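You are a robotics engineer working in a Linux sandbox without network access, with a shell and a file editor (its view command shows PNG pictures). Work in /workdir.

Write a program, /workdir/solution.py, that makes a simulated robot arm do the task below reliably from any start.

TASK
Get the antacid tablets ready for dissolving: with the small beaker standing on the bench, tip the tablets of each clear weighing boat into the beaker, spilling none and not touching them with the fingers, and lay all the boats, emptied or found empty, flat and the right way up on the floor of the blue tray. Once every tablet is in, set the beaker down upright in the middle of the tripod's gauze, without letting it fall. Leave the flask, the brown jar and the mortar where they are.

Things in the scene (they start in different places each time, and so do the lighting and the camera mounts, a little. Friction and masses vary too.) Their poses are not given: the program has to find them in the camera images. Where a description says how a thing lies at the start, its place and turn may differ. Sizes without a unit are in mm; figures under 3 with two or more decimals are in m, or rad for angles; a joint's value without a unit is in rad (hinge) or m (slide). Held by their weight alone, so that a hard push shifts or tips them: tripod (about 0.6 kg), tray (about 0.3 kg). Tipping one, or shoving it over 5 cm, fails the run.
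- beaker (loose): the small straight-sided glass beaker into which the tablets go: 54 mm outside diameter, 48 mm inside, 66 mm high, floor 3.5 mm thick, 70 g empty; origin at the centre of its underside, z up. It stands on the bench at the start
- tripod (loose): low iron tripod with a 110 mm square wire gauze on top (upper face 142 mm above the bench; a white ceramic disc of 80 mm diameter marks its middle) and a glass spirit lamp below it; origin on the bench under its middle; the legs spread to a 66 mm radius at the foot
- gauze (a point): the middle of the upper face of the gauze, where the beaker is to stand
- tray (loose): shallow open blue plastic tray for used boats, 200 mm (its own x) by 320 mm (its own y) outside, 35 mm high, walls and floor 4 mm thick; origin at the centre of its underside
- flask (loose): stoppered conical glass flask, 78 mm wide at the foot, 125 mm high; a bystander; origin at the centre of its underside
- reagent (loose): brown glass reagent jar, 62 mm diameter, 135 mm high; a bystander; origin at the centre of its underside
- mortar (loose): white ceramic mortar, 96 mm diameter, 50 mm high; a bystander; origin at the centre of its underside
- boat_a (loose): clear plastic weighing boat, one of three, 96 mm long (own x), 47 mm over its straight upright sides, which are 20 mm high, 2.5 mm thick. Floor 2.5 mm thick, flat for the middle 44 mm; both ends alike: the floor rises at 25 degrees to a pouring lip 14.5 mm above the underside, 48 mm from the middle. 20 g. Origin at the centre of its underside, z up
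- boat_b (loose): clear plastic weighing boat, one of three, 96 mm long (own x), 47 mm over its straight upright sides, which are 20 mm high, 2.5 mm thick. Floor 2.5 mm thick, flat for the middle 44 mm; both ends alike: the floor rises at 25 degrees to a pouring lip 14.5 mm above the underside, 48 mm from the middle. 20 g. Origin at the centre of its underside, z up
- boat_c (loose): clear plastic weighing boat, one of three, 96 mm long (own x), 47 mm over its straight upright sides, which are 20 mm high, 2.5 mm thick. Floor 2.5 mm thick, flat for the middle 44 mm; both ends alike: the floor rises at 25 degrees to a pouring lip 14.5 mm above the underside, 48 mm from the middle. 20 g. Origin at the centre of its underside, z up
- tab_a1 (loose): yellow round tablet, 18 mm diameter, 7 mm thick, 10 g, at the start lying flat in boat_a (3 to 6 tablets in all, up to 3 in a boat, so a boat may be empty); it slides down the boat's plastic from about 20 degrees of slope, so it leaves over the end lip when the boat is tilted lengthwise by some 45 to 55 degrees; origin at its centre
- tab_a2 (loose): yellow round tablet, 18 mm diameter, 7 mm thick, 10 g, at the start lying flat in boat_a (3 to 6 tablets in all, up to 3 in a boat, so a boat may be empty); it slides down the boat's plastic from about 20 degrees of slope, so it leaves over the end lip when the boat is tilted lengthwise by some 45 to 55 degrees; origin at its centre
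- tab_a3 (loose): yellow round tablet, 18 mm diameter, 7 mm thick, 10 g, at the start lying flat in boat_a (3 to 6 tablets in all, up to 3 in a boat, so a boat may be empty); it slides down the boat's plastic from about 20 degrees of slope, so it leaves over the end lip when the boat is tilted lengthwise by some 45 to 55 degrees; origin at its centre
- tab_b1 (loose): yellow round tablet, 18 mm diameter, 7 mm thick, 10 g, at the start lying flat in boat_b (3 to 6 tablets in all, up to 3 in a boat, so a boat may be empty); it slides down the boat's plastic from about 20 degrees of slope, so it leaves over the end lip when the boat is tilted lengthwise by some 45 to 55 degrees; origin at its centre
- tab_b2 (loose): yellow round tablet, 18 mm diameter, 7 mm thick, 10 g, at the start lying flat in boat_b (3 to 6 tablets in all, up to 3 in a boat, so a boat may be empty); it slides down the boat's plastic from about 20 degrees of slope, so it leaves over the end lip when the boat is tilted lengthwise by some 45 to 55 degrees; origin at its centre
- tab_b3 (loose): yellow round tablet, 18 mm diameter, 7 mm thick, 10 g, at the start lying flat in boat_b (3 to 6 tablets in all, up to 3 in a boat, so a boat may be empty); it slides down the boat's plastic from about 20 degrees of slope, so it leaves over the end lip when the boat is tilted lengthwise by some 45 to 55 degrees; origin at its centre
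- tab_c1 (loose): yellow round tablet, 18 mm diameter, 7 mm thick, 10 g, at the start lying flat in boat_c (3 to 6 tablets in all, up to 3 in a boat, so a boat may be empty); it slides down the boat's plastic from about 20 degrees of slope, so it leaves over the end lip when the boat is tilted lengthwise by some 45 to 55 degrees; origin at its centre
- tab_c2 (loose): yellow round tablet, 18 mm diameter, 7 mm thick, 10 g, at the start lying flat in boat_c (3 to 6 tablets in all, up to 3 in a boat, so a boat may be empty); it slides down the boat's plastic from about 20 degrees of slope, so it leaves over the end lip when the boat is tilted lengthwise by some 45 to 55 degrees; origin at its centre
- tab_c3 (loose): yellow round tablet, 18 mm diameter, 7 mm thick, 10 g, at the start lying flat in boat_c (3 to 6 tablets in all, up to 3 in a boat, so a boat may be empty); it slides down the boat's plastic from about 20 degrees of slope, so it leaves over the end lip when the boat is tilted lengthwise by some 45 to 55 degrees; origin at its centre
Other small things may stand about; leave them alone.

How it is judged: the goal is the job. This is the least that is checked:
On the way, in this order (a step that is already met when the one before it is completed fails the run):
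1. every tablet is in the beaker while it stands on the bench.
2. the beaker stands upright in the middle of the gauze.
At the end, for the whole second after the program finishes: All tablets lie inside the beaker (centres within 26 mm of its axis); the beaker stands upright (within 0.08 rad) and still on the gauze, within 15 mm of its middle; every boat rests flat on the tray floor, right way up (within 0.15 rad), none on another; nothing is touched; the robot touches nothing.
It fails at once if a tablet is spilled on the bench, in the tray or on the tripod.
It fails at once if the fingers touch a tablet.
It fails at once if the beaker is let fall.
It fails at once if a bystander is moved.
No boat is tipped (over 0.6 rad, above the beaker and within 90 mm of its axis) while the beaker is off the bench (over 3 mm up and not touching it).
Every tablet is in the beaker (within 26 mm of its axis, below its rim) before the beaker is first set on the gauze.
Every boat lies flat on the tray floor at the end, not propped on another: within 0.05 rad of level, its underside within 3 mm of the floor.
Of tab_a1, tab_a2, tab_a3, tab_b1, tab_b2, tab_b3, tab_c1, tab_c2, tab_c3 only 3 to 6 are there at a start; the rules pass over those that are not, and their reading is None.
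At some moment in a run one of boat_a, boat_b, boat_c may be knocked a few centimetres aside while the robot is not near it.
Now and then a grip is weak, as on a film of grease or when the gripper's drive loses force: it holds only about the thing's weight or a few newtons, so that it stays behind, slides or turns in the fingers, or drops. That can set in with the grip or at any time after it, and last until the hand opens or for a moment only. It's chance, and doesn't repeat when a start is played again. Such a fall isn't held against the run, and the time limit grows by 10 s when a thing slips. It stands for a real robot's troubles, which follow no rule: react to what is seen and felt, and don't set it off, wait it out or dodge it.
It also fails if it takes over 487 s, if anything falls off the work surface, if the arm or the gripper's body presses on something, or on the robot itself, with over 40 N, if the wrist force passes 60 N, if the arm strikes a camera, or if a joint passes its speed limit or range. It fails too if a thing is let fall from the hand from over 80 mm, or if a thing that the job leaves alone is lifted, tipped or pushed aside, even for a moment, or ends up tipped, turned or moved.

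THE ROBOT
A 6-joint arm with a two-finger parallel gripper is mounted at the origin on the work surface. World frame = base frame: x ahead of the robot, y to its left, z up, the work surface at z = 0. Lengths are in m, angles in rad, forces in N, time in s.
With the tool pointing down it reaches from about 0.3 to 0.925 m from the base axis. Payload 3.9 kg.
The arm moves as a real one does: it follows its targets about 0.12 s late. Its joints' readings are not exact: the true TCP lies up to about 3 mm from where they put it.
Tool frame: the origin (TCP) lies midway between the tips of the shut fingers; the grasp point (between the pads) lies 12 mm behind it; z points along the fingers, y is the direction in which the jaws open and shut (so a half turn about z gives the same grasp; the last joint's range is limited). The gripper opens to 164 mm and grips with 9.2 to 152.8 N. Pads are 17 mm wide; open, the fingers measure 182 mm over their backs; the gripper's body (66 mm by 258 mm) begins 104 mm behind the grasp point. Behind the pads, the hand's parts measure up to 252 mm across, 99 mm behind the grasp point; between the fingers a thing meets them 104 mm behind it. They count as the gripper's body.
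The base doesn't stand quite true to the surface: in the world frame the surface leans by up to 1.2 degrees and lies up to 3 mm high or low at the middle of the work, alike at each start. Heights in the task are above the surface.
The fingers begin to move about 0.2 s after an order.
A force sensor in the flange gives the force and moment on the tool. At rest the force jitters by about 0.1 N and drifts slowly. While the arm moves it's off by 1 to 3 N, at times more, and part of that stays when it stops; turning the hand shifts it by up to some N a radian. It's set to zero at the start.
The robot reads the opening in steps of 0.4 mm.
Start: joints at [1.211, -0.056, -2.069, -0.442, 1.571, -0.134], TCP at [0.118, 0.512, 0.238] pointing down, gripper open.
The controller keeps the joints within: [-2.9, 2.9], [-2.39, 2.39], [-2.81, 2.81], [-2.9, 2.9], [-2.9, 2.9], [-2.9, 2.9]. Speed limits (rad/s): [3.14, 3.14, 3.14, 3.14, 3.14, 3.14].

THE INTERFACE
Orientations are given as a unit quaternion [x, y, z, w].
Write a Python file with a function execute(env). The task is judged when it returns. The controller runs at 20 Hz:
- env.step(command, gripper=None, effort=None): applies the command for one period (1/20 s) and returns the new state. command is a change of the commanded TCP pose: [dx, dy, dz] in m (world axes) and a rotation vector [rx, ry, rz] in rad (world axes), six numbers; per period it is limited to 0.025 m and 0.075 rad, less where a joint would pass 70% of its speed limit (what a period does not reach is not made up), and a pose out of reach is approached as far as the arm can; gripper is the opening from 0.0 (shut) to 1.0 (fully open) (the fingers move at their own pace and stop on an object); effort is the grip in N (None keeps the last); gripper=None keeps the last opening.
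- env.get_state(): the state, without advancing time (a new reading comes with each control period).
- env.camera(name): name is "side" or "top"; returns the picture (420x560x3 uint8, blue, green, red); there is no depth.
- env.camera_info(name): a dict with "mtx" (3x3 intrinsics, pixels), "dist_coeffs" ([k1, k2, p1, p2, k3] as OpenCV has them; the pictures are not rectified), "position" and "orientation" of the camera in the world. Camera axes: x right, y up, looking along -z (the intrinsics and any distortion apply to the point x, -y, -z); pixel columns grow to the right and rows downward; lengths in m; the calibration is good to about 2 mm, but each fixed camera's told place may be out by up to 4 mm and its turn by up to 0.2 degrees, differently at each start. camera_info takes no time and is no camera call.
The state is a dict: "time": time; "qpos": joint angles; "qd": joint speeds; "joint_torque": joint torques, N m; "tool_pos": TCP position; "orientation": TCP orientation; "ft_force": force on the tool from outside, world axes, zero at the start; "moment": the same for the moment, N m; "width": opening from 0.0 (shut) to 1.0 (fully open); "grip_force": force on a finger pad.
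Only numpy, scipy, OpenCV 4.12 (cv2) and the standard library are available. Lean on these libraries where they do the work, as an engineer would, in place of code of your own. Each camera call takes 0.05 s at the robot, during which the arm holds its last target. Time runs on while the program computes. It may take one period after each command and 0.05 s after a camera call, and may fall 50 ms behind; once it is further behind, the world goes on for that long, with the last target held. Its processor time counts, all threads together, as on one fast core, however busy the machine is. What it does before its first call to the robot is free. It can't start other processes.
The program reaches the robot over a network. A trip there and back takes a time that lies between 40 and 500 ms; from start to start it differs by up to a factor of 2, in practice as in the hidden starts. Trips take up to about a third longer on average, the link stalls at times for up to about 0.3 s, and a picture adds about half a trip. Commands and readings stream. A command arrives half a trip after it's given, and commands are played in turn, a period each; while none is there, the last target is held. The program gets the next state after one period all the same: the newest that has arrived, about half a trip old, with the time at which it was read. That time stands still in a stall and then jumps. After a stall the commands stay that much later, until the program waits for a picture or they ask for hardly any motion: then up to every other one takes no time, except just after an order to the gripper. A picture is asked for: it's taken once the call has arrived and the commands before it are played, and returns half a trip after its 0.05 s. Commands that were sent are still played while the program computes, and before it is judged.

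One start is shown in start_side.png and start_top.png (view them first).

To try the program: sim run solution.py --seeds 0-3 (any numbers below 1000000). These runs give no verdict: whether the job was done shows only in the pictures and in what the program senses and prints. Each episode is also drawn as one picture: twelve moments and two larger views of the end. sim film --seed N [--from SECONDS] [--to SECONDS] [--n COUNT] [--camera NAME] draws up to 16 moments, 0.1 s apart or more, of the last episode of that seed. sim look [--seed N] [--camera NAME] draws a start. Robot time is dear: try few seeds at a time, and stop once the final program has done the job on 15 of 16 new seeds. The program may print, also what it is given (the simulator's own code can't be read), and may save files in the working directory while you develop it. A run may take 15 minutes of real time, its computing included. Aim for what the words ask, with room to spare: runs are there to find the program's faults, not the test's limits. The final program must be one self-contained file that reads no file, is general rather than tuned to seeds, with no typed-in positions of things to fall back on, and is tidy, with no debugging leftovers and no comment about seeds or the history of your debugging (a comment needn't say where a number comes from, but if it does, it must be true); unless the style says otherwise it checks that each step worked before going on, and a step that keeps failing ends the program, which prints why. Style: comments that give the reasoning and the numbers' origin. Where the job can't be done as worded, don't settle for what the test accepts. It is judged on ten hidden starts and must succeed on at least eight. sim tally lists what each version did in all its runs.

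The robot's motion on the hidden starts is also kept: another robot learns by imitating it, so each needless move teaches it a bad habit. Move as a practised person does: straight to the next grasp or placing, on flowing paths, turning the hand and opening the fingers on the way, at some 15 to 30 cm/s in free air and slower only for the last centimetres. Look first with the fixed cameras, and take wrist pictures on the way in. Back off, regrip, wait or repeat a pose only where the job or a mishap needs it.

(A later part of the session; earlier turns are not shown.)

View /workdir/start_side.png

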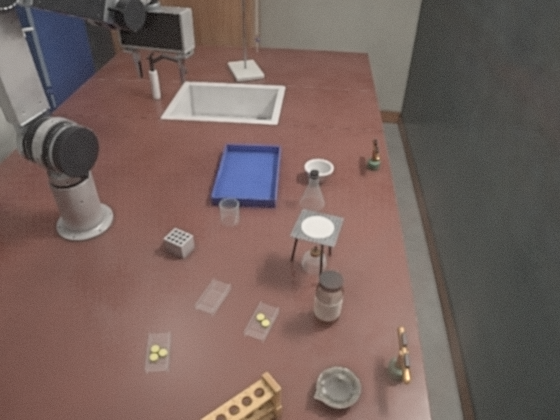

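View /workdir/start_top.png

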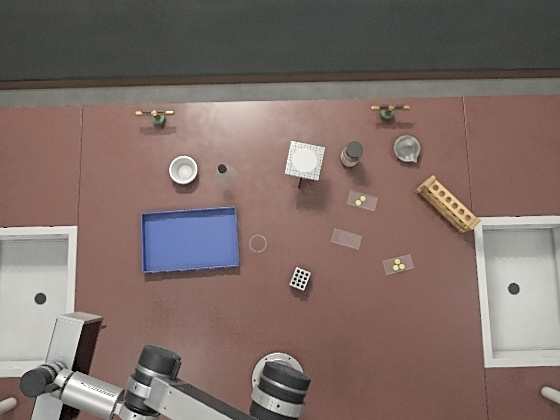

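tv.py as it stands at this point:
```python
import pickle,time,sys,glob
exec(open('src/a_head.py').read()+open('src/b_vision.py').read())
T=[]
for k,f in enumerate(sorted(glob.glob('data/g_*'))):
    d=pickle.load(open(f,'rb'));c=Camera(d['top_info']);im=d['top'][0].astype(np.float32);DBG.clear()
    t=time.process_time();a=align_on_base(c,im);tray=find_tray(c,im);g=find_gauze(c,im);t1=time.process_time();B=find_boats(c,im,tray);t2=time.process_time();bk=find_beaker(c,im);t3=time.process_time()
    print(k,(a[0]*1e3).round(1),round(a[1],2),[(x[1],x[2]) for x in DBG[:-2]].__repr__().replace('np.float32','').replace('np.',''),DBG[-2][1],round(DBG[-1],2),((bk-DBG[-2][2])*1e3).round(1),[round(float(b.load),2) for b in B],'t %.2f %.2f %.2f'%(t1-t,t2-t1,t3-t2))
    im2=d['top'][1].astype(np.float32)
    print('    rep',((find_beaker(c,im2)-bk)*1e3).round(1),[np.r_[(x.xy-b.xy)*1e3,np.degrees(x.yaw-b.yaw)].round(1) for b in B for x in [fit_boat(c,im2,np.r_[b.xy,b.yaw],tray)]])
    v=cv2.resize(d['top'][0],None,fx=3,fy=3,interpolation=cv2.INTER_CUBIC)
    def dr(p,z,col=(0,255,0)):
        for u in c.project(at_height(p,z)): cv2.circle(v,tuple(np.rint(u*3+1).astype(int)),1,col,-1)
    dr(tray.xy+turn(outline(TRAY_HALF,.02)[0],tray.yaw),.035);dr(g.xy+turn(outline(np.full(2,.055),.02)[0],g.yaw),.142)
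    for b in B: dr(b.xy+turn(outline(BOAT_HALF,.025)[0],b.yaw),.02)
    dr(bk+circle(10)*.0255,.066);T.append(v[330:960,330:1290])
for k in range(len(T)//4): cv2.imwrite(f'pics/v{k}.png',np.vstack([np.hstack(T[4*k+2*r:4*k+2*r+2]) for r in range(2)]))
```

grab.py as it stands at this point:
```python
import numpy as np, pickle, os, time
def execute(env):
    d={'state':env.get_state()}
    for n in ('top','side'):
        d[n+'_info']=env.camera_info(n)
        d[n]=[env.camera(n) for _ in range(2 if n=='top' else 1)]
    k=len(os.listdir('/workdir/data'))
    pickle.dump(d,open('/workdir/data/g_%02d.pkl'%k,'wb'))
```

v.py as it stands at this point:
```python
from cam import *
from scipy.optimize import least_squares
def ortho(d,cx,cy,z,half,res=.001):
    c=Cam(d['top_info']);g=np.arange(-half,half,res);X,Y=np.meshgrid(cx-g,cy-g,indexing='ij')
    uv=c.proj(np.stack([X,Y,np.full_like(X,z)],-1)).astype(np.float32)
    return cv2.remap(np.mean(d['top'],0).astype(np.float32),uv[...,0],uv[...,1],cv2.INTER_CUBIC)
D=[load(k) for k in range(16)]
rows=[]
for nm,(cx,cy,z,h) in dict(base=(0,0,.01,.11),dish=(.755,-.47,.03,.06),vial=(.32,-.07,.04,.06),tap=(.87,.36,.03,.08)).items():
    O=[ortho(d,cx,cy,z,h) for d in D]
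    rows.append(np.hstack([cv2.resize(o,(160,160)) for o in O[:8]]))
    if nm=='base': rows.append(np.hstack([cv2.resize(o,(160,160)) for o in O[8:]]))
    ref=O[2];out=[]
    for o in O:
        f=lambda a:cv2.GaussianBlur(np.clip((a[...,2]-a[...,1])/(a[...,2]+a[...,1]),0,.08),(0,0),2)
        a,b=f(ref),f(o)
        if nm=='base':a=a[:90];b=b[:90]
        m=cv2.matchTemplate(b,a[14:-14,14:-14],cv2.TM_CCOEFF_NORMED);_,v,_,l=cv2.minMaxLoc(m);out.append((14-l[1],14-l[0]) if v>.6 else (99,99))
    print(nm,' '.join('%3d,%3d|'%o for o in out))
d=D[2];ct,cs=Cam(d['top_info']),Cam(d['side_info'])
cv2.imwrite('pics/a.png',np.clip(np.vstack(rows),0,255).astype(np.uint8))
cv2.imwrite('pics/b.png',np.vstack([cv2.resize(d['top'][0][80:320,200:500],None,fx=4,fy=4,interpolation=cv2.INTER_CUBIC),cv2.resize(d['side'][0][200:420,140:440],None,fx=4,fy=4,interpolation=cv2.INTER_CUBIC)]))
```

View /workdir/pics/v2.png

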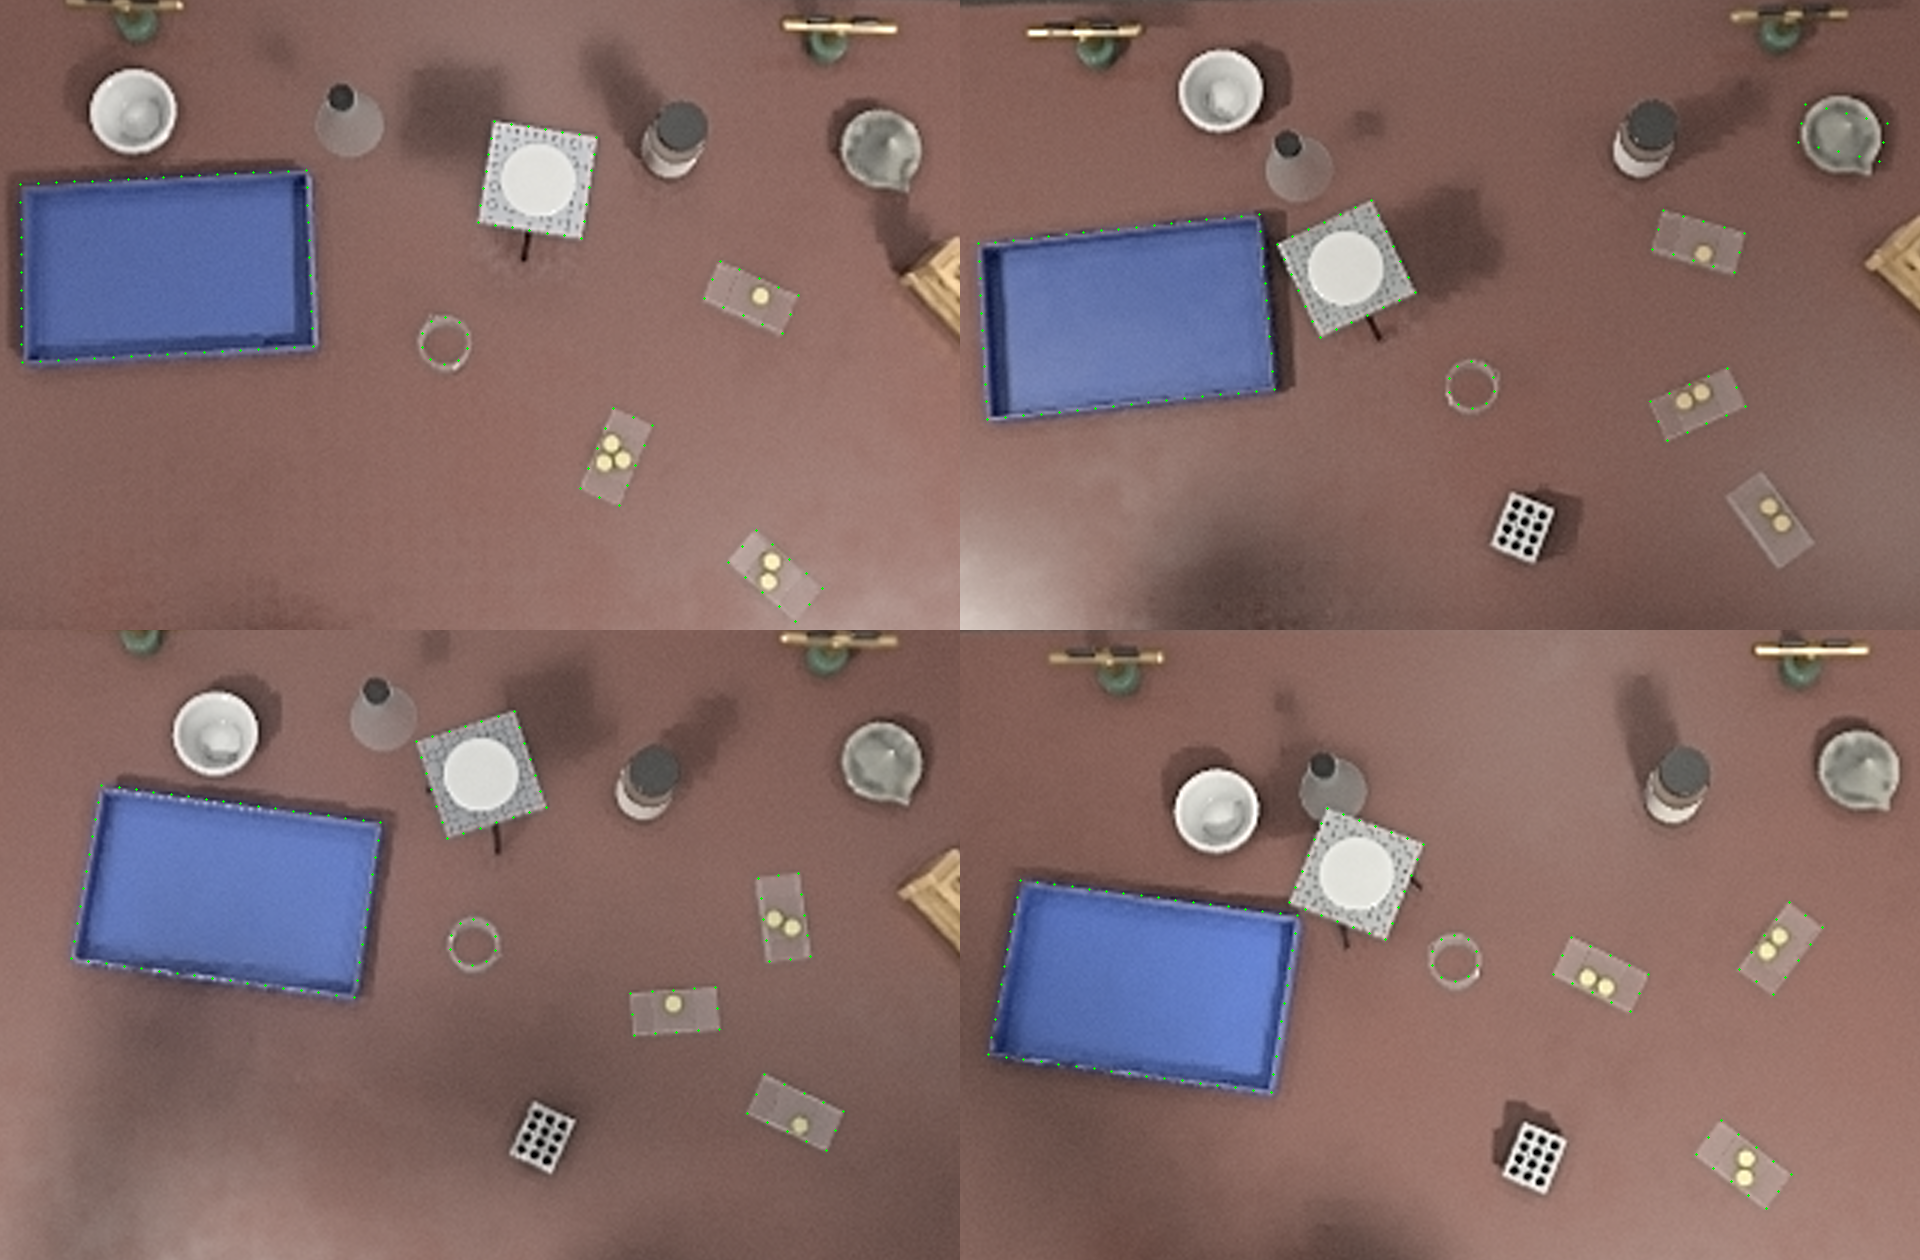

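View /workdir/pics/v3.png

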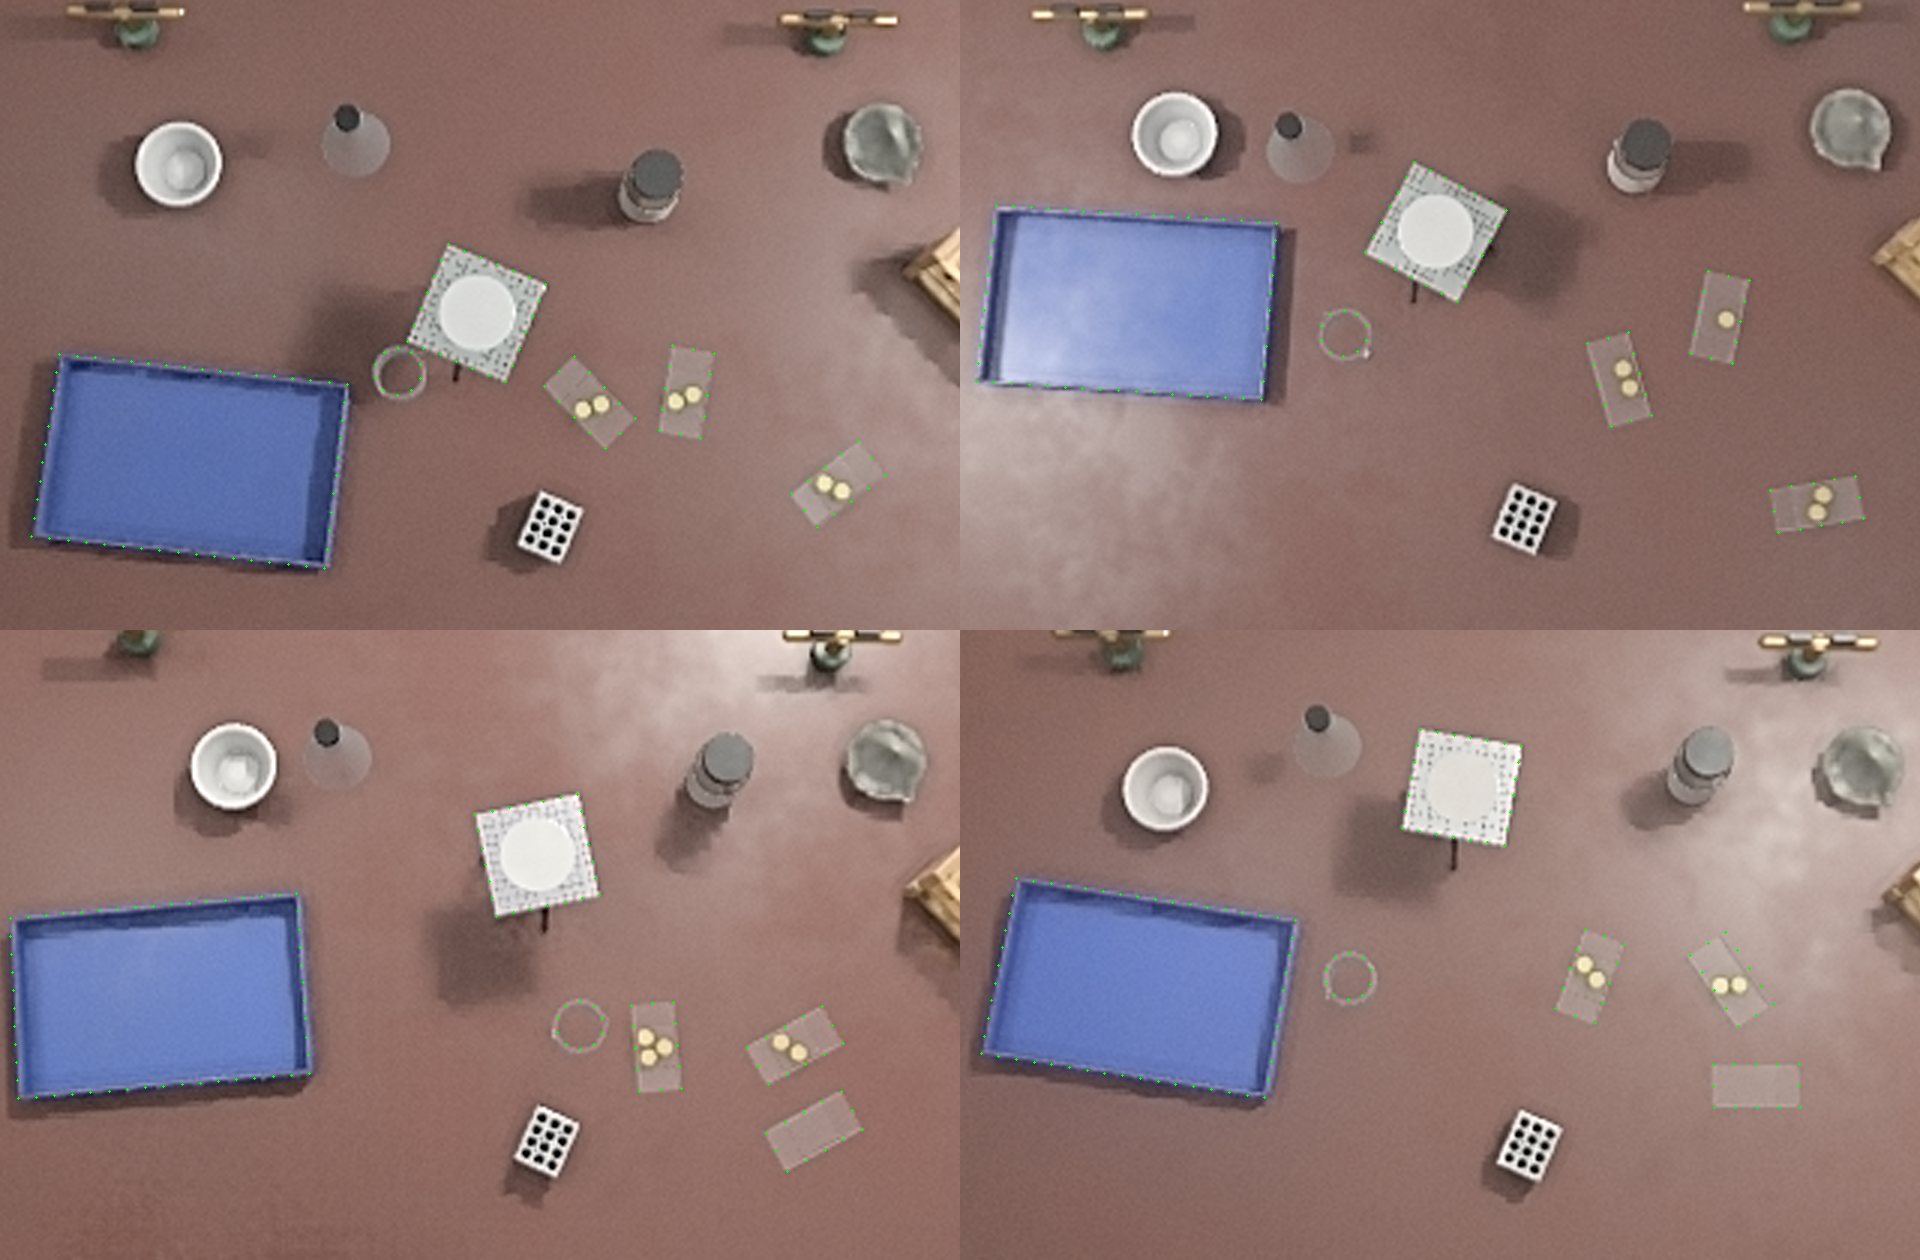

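```bash
cd /workdir; cat > v.py <<'E'
import pickle,glob
exec(open('src/a_head.py').read()+open('src/b_vision.py').read())
np.set_printoptions(suppress=True,linewidth=200)
for k in (0,4,8,9,12,14,15):
    d=pickle.load(open('data/g_%02d.pkl'%k,'rb'));c=Camera(d['top_info']);im=d['top'][0].astype(np.float32);tray=find_tray(c,im)
    for b in find_boats(c,im,tray):
        s=lambda P:c.sample(im,at_height(b.xy+turn(P,b.yaw),.01)[None])[0].mean(0)
        i=s(list(itertools.product((-.04,-.033,.033,.04),(-.012,-.004,.004,.012))));o=s(outline(BOAT_HALF+.012,.01)[0])
        print(k,o.round(),(i-o).round(),round(o[2]-o[1]),round(i[2]-i[1]))
d=pickle.load(open('data/g_15.pkl','rb'));im=d['top'][0].astype(np.float32)[130:290,220:430]
b,g,r=cv2.split(im);n=lambda a:cv2.resize(np.clip((a-np.median(a))*5+128,0,255).astype(np.uint8),None,fx=3,fy=3,interpolation=cv2.INTER_CUBIC)
cv2.imwrite('pics/a.png',np.vstack([np.hstack([n(im.min(2)),n(2*(g-r))]),np.hstack([n(g-(r-g)*1),n(.6*(g-(r-g)*3))])]))
E
python3 v.py
for s in $(seq 100 129); do sim look --seed $s --camera top >/dev/null; done; ls pics | grep look | sort -V | tail -3
python3 - <<'E'
import cv2,glob,numpy as np,re
F=sorted(glob.glob('pics/look_*'),key=lambda f:int(re.findall(r'\d+',f)[0]))[-30:]
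T=[cv2.imread(f)[100:330,110:450] for f in F]
for i,t in enumerate(T): cv2.putText(t,str(100+i),(5,15),0,.5,(255,255,255))
cv2.imwrite('pics/b.png',np.vstack([np.hstack(T[5*r:5*r+5]) for r in range(6)]))
E
```

View /workdir/pics/a.png

View /workdir/pics/b.png

```text
0 [ 85.  93. 123.] [28. 26. 16.] 30 20
0 [ 90.  97. 127.] [26. 25. 15.] 30 20
0 [ 91.  98. 125.] [25. 24. 15.] 27 18
4 [125. 133. 166.] [27. 26. 13.] 33 20
4 [118. 128. 166.] [31. 29. 14.] 39 24
4 [120. 129. 165.] [29. 27. 14.] 36 22
8 [101. 109. 143.] [29. 27. 17.] 35 24
8 [107. 114. 149.] [28. 27. 15.] 34 23
8 [126. 134. 164.] [26. 25. 15.] 31 21
9 [ 87.  95. 125.] [25. 25. 14.] 31 21
9 [ 81.  89. 119.] [28. 27. 16.] 31 20
9 [ 86.  93. 115.] [99. 98. 82.] 22 6
12 [ 99. 107. 139.] [30. 28. 16.] 32 20
12 [111. 117. 148.] [26. 24. 13.] 30 19
12 [125. 131. 158.] [24. 23. 13.] 27 17
14 [103. 111. 148.] [31. 29. 17.] 37 25
14 [108. 116. 152.] [29. 28. 16.] 36 25
14 [109. 117. 152.] [29. 28. 17.] 35 24
15 [124. 132. 160.] [21. 20. 12.] 29 20
15 [125. 132. 160.] [20. 20. 11.] 28 20
15 [143. 151. 174.] [16. 16.  9.] 23 17
look_32.png
look_33.png
look_34.png
```

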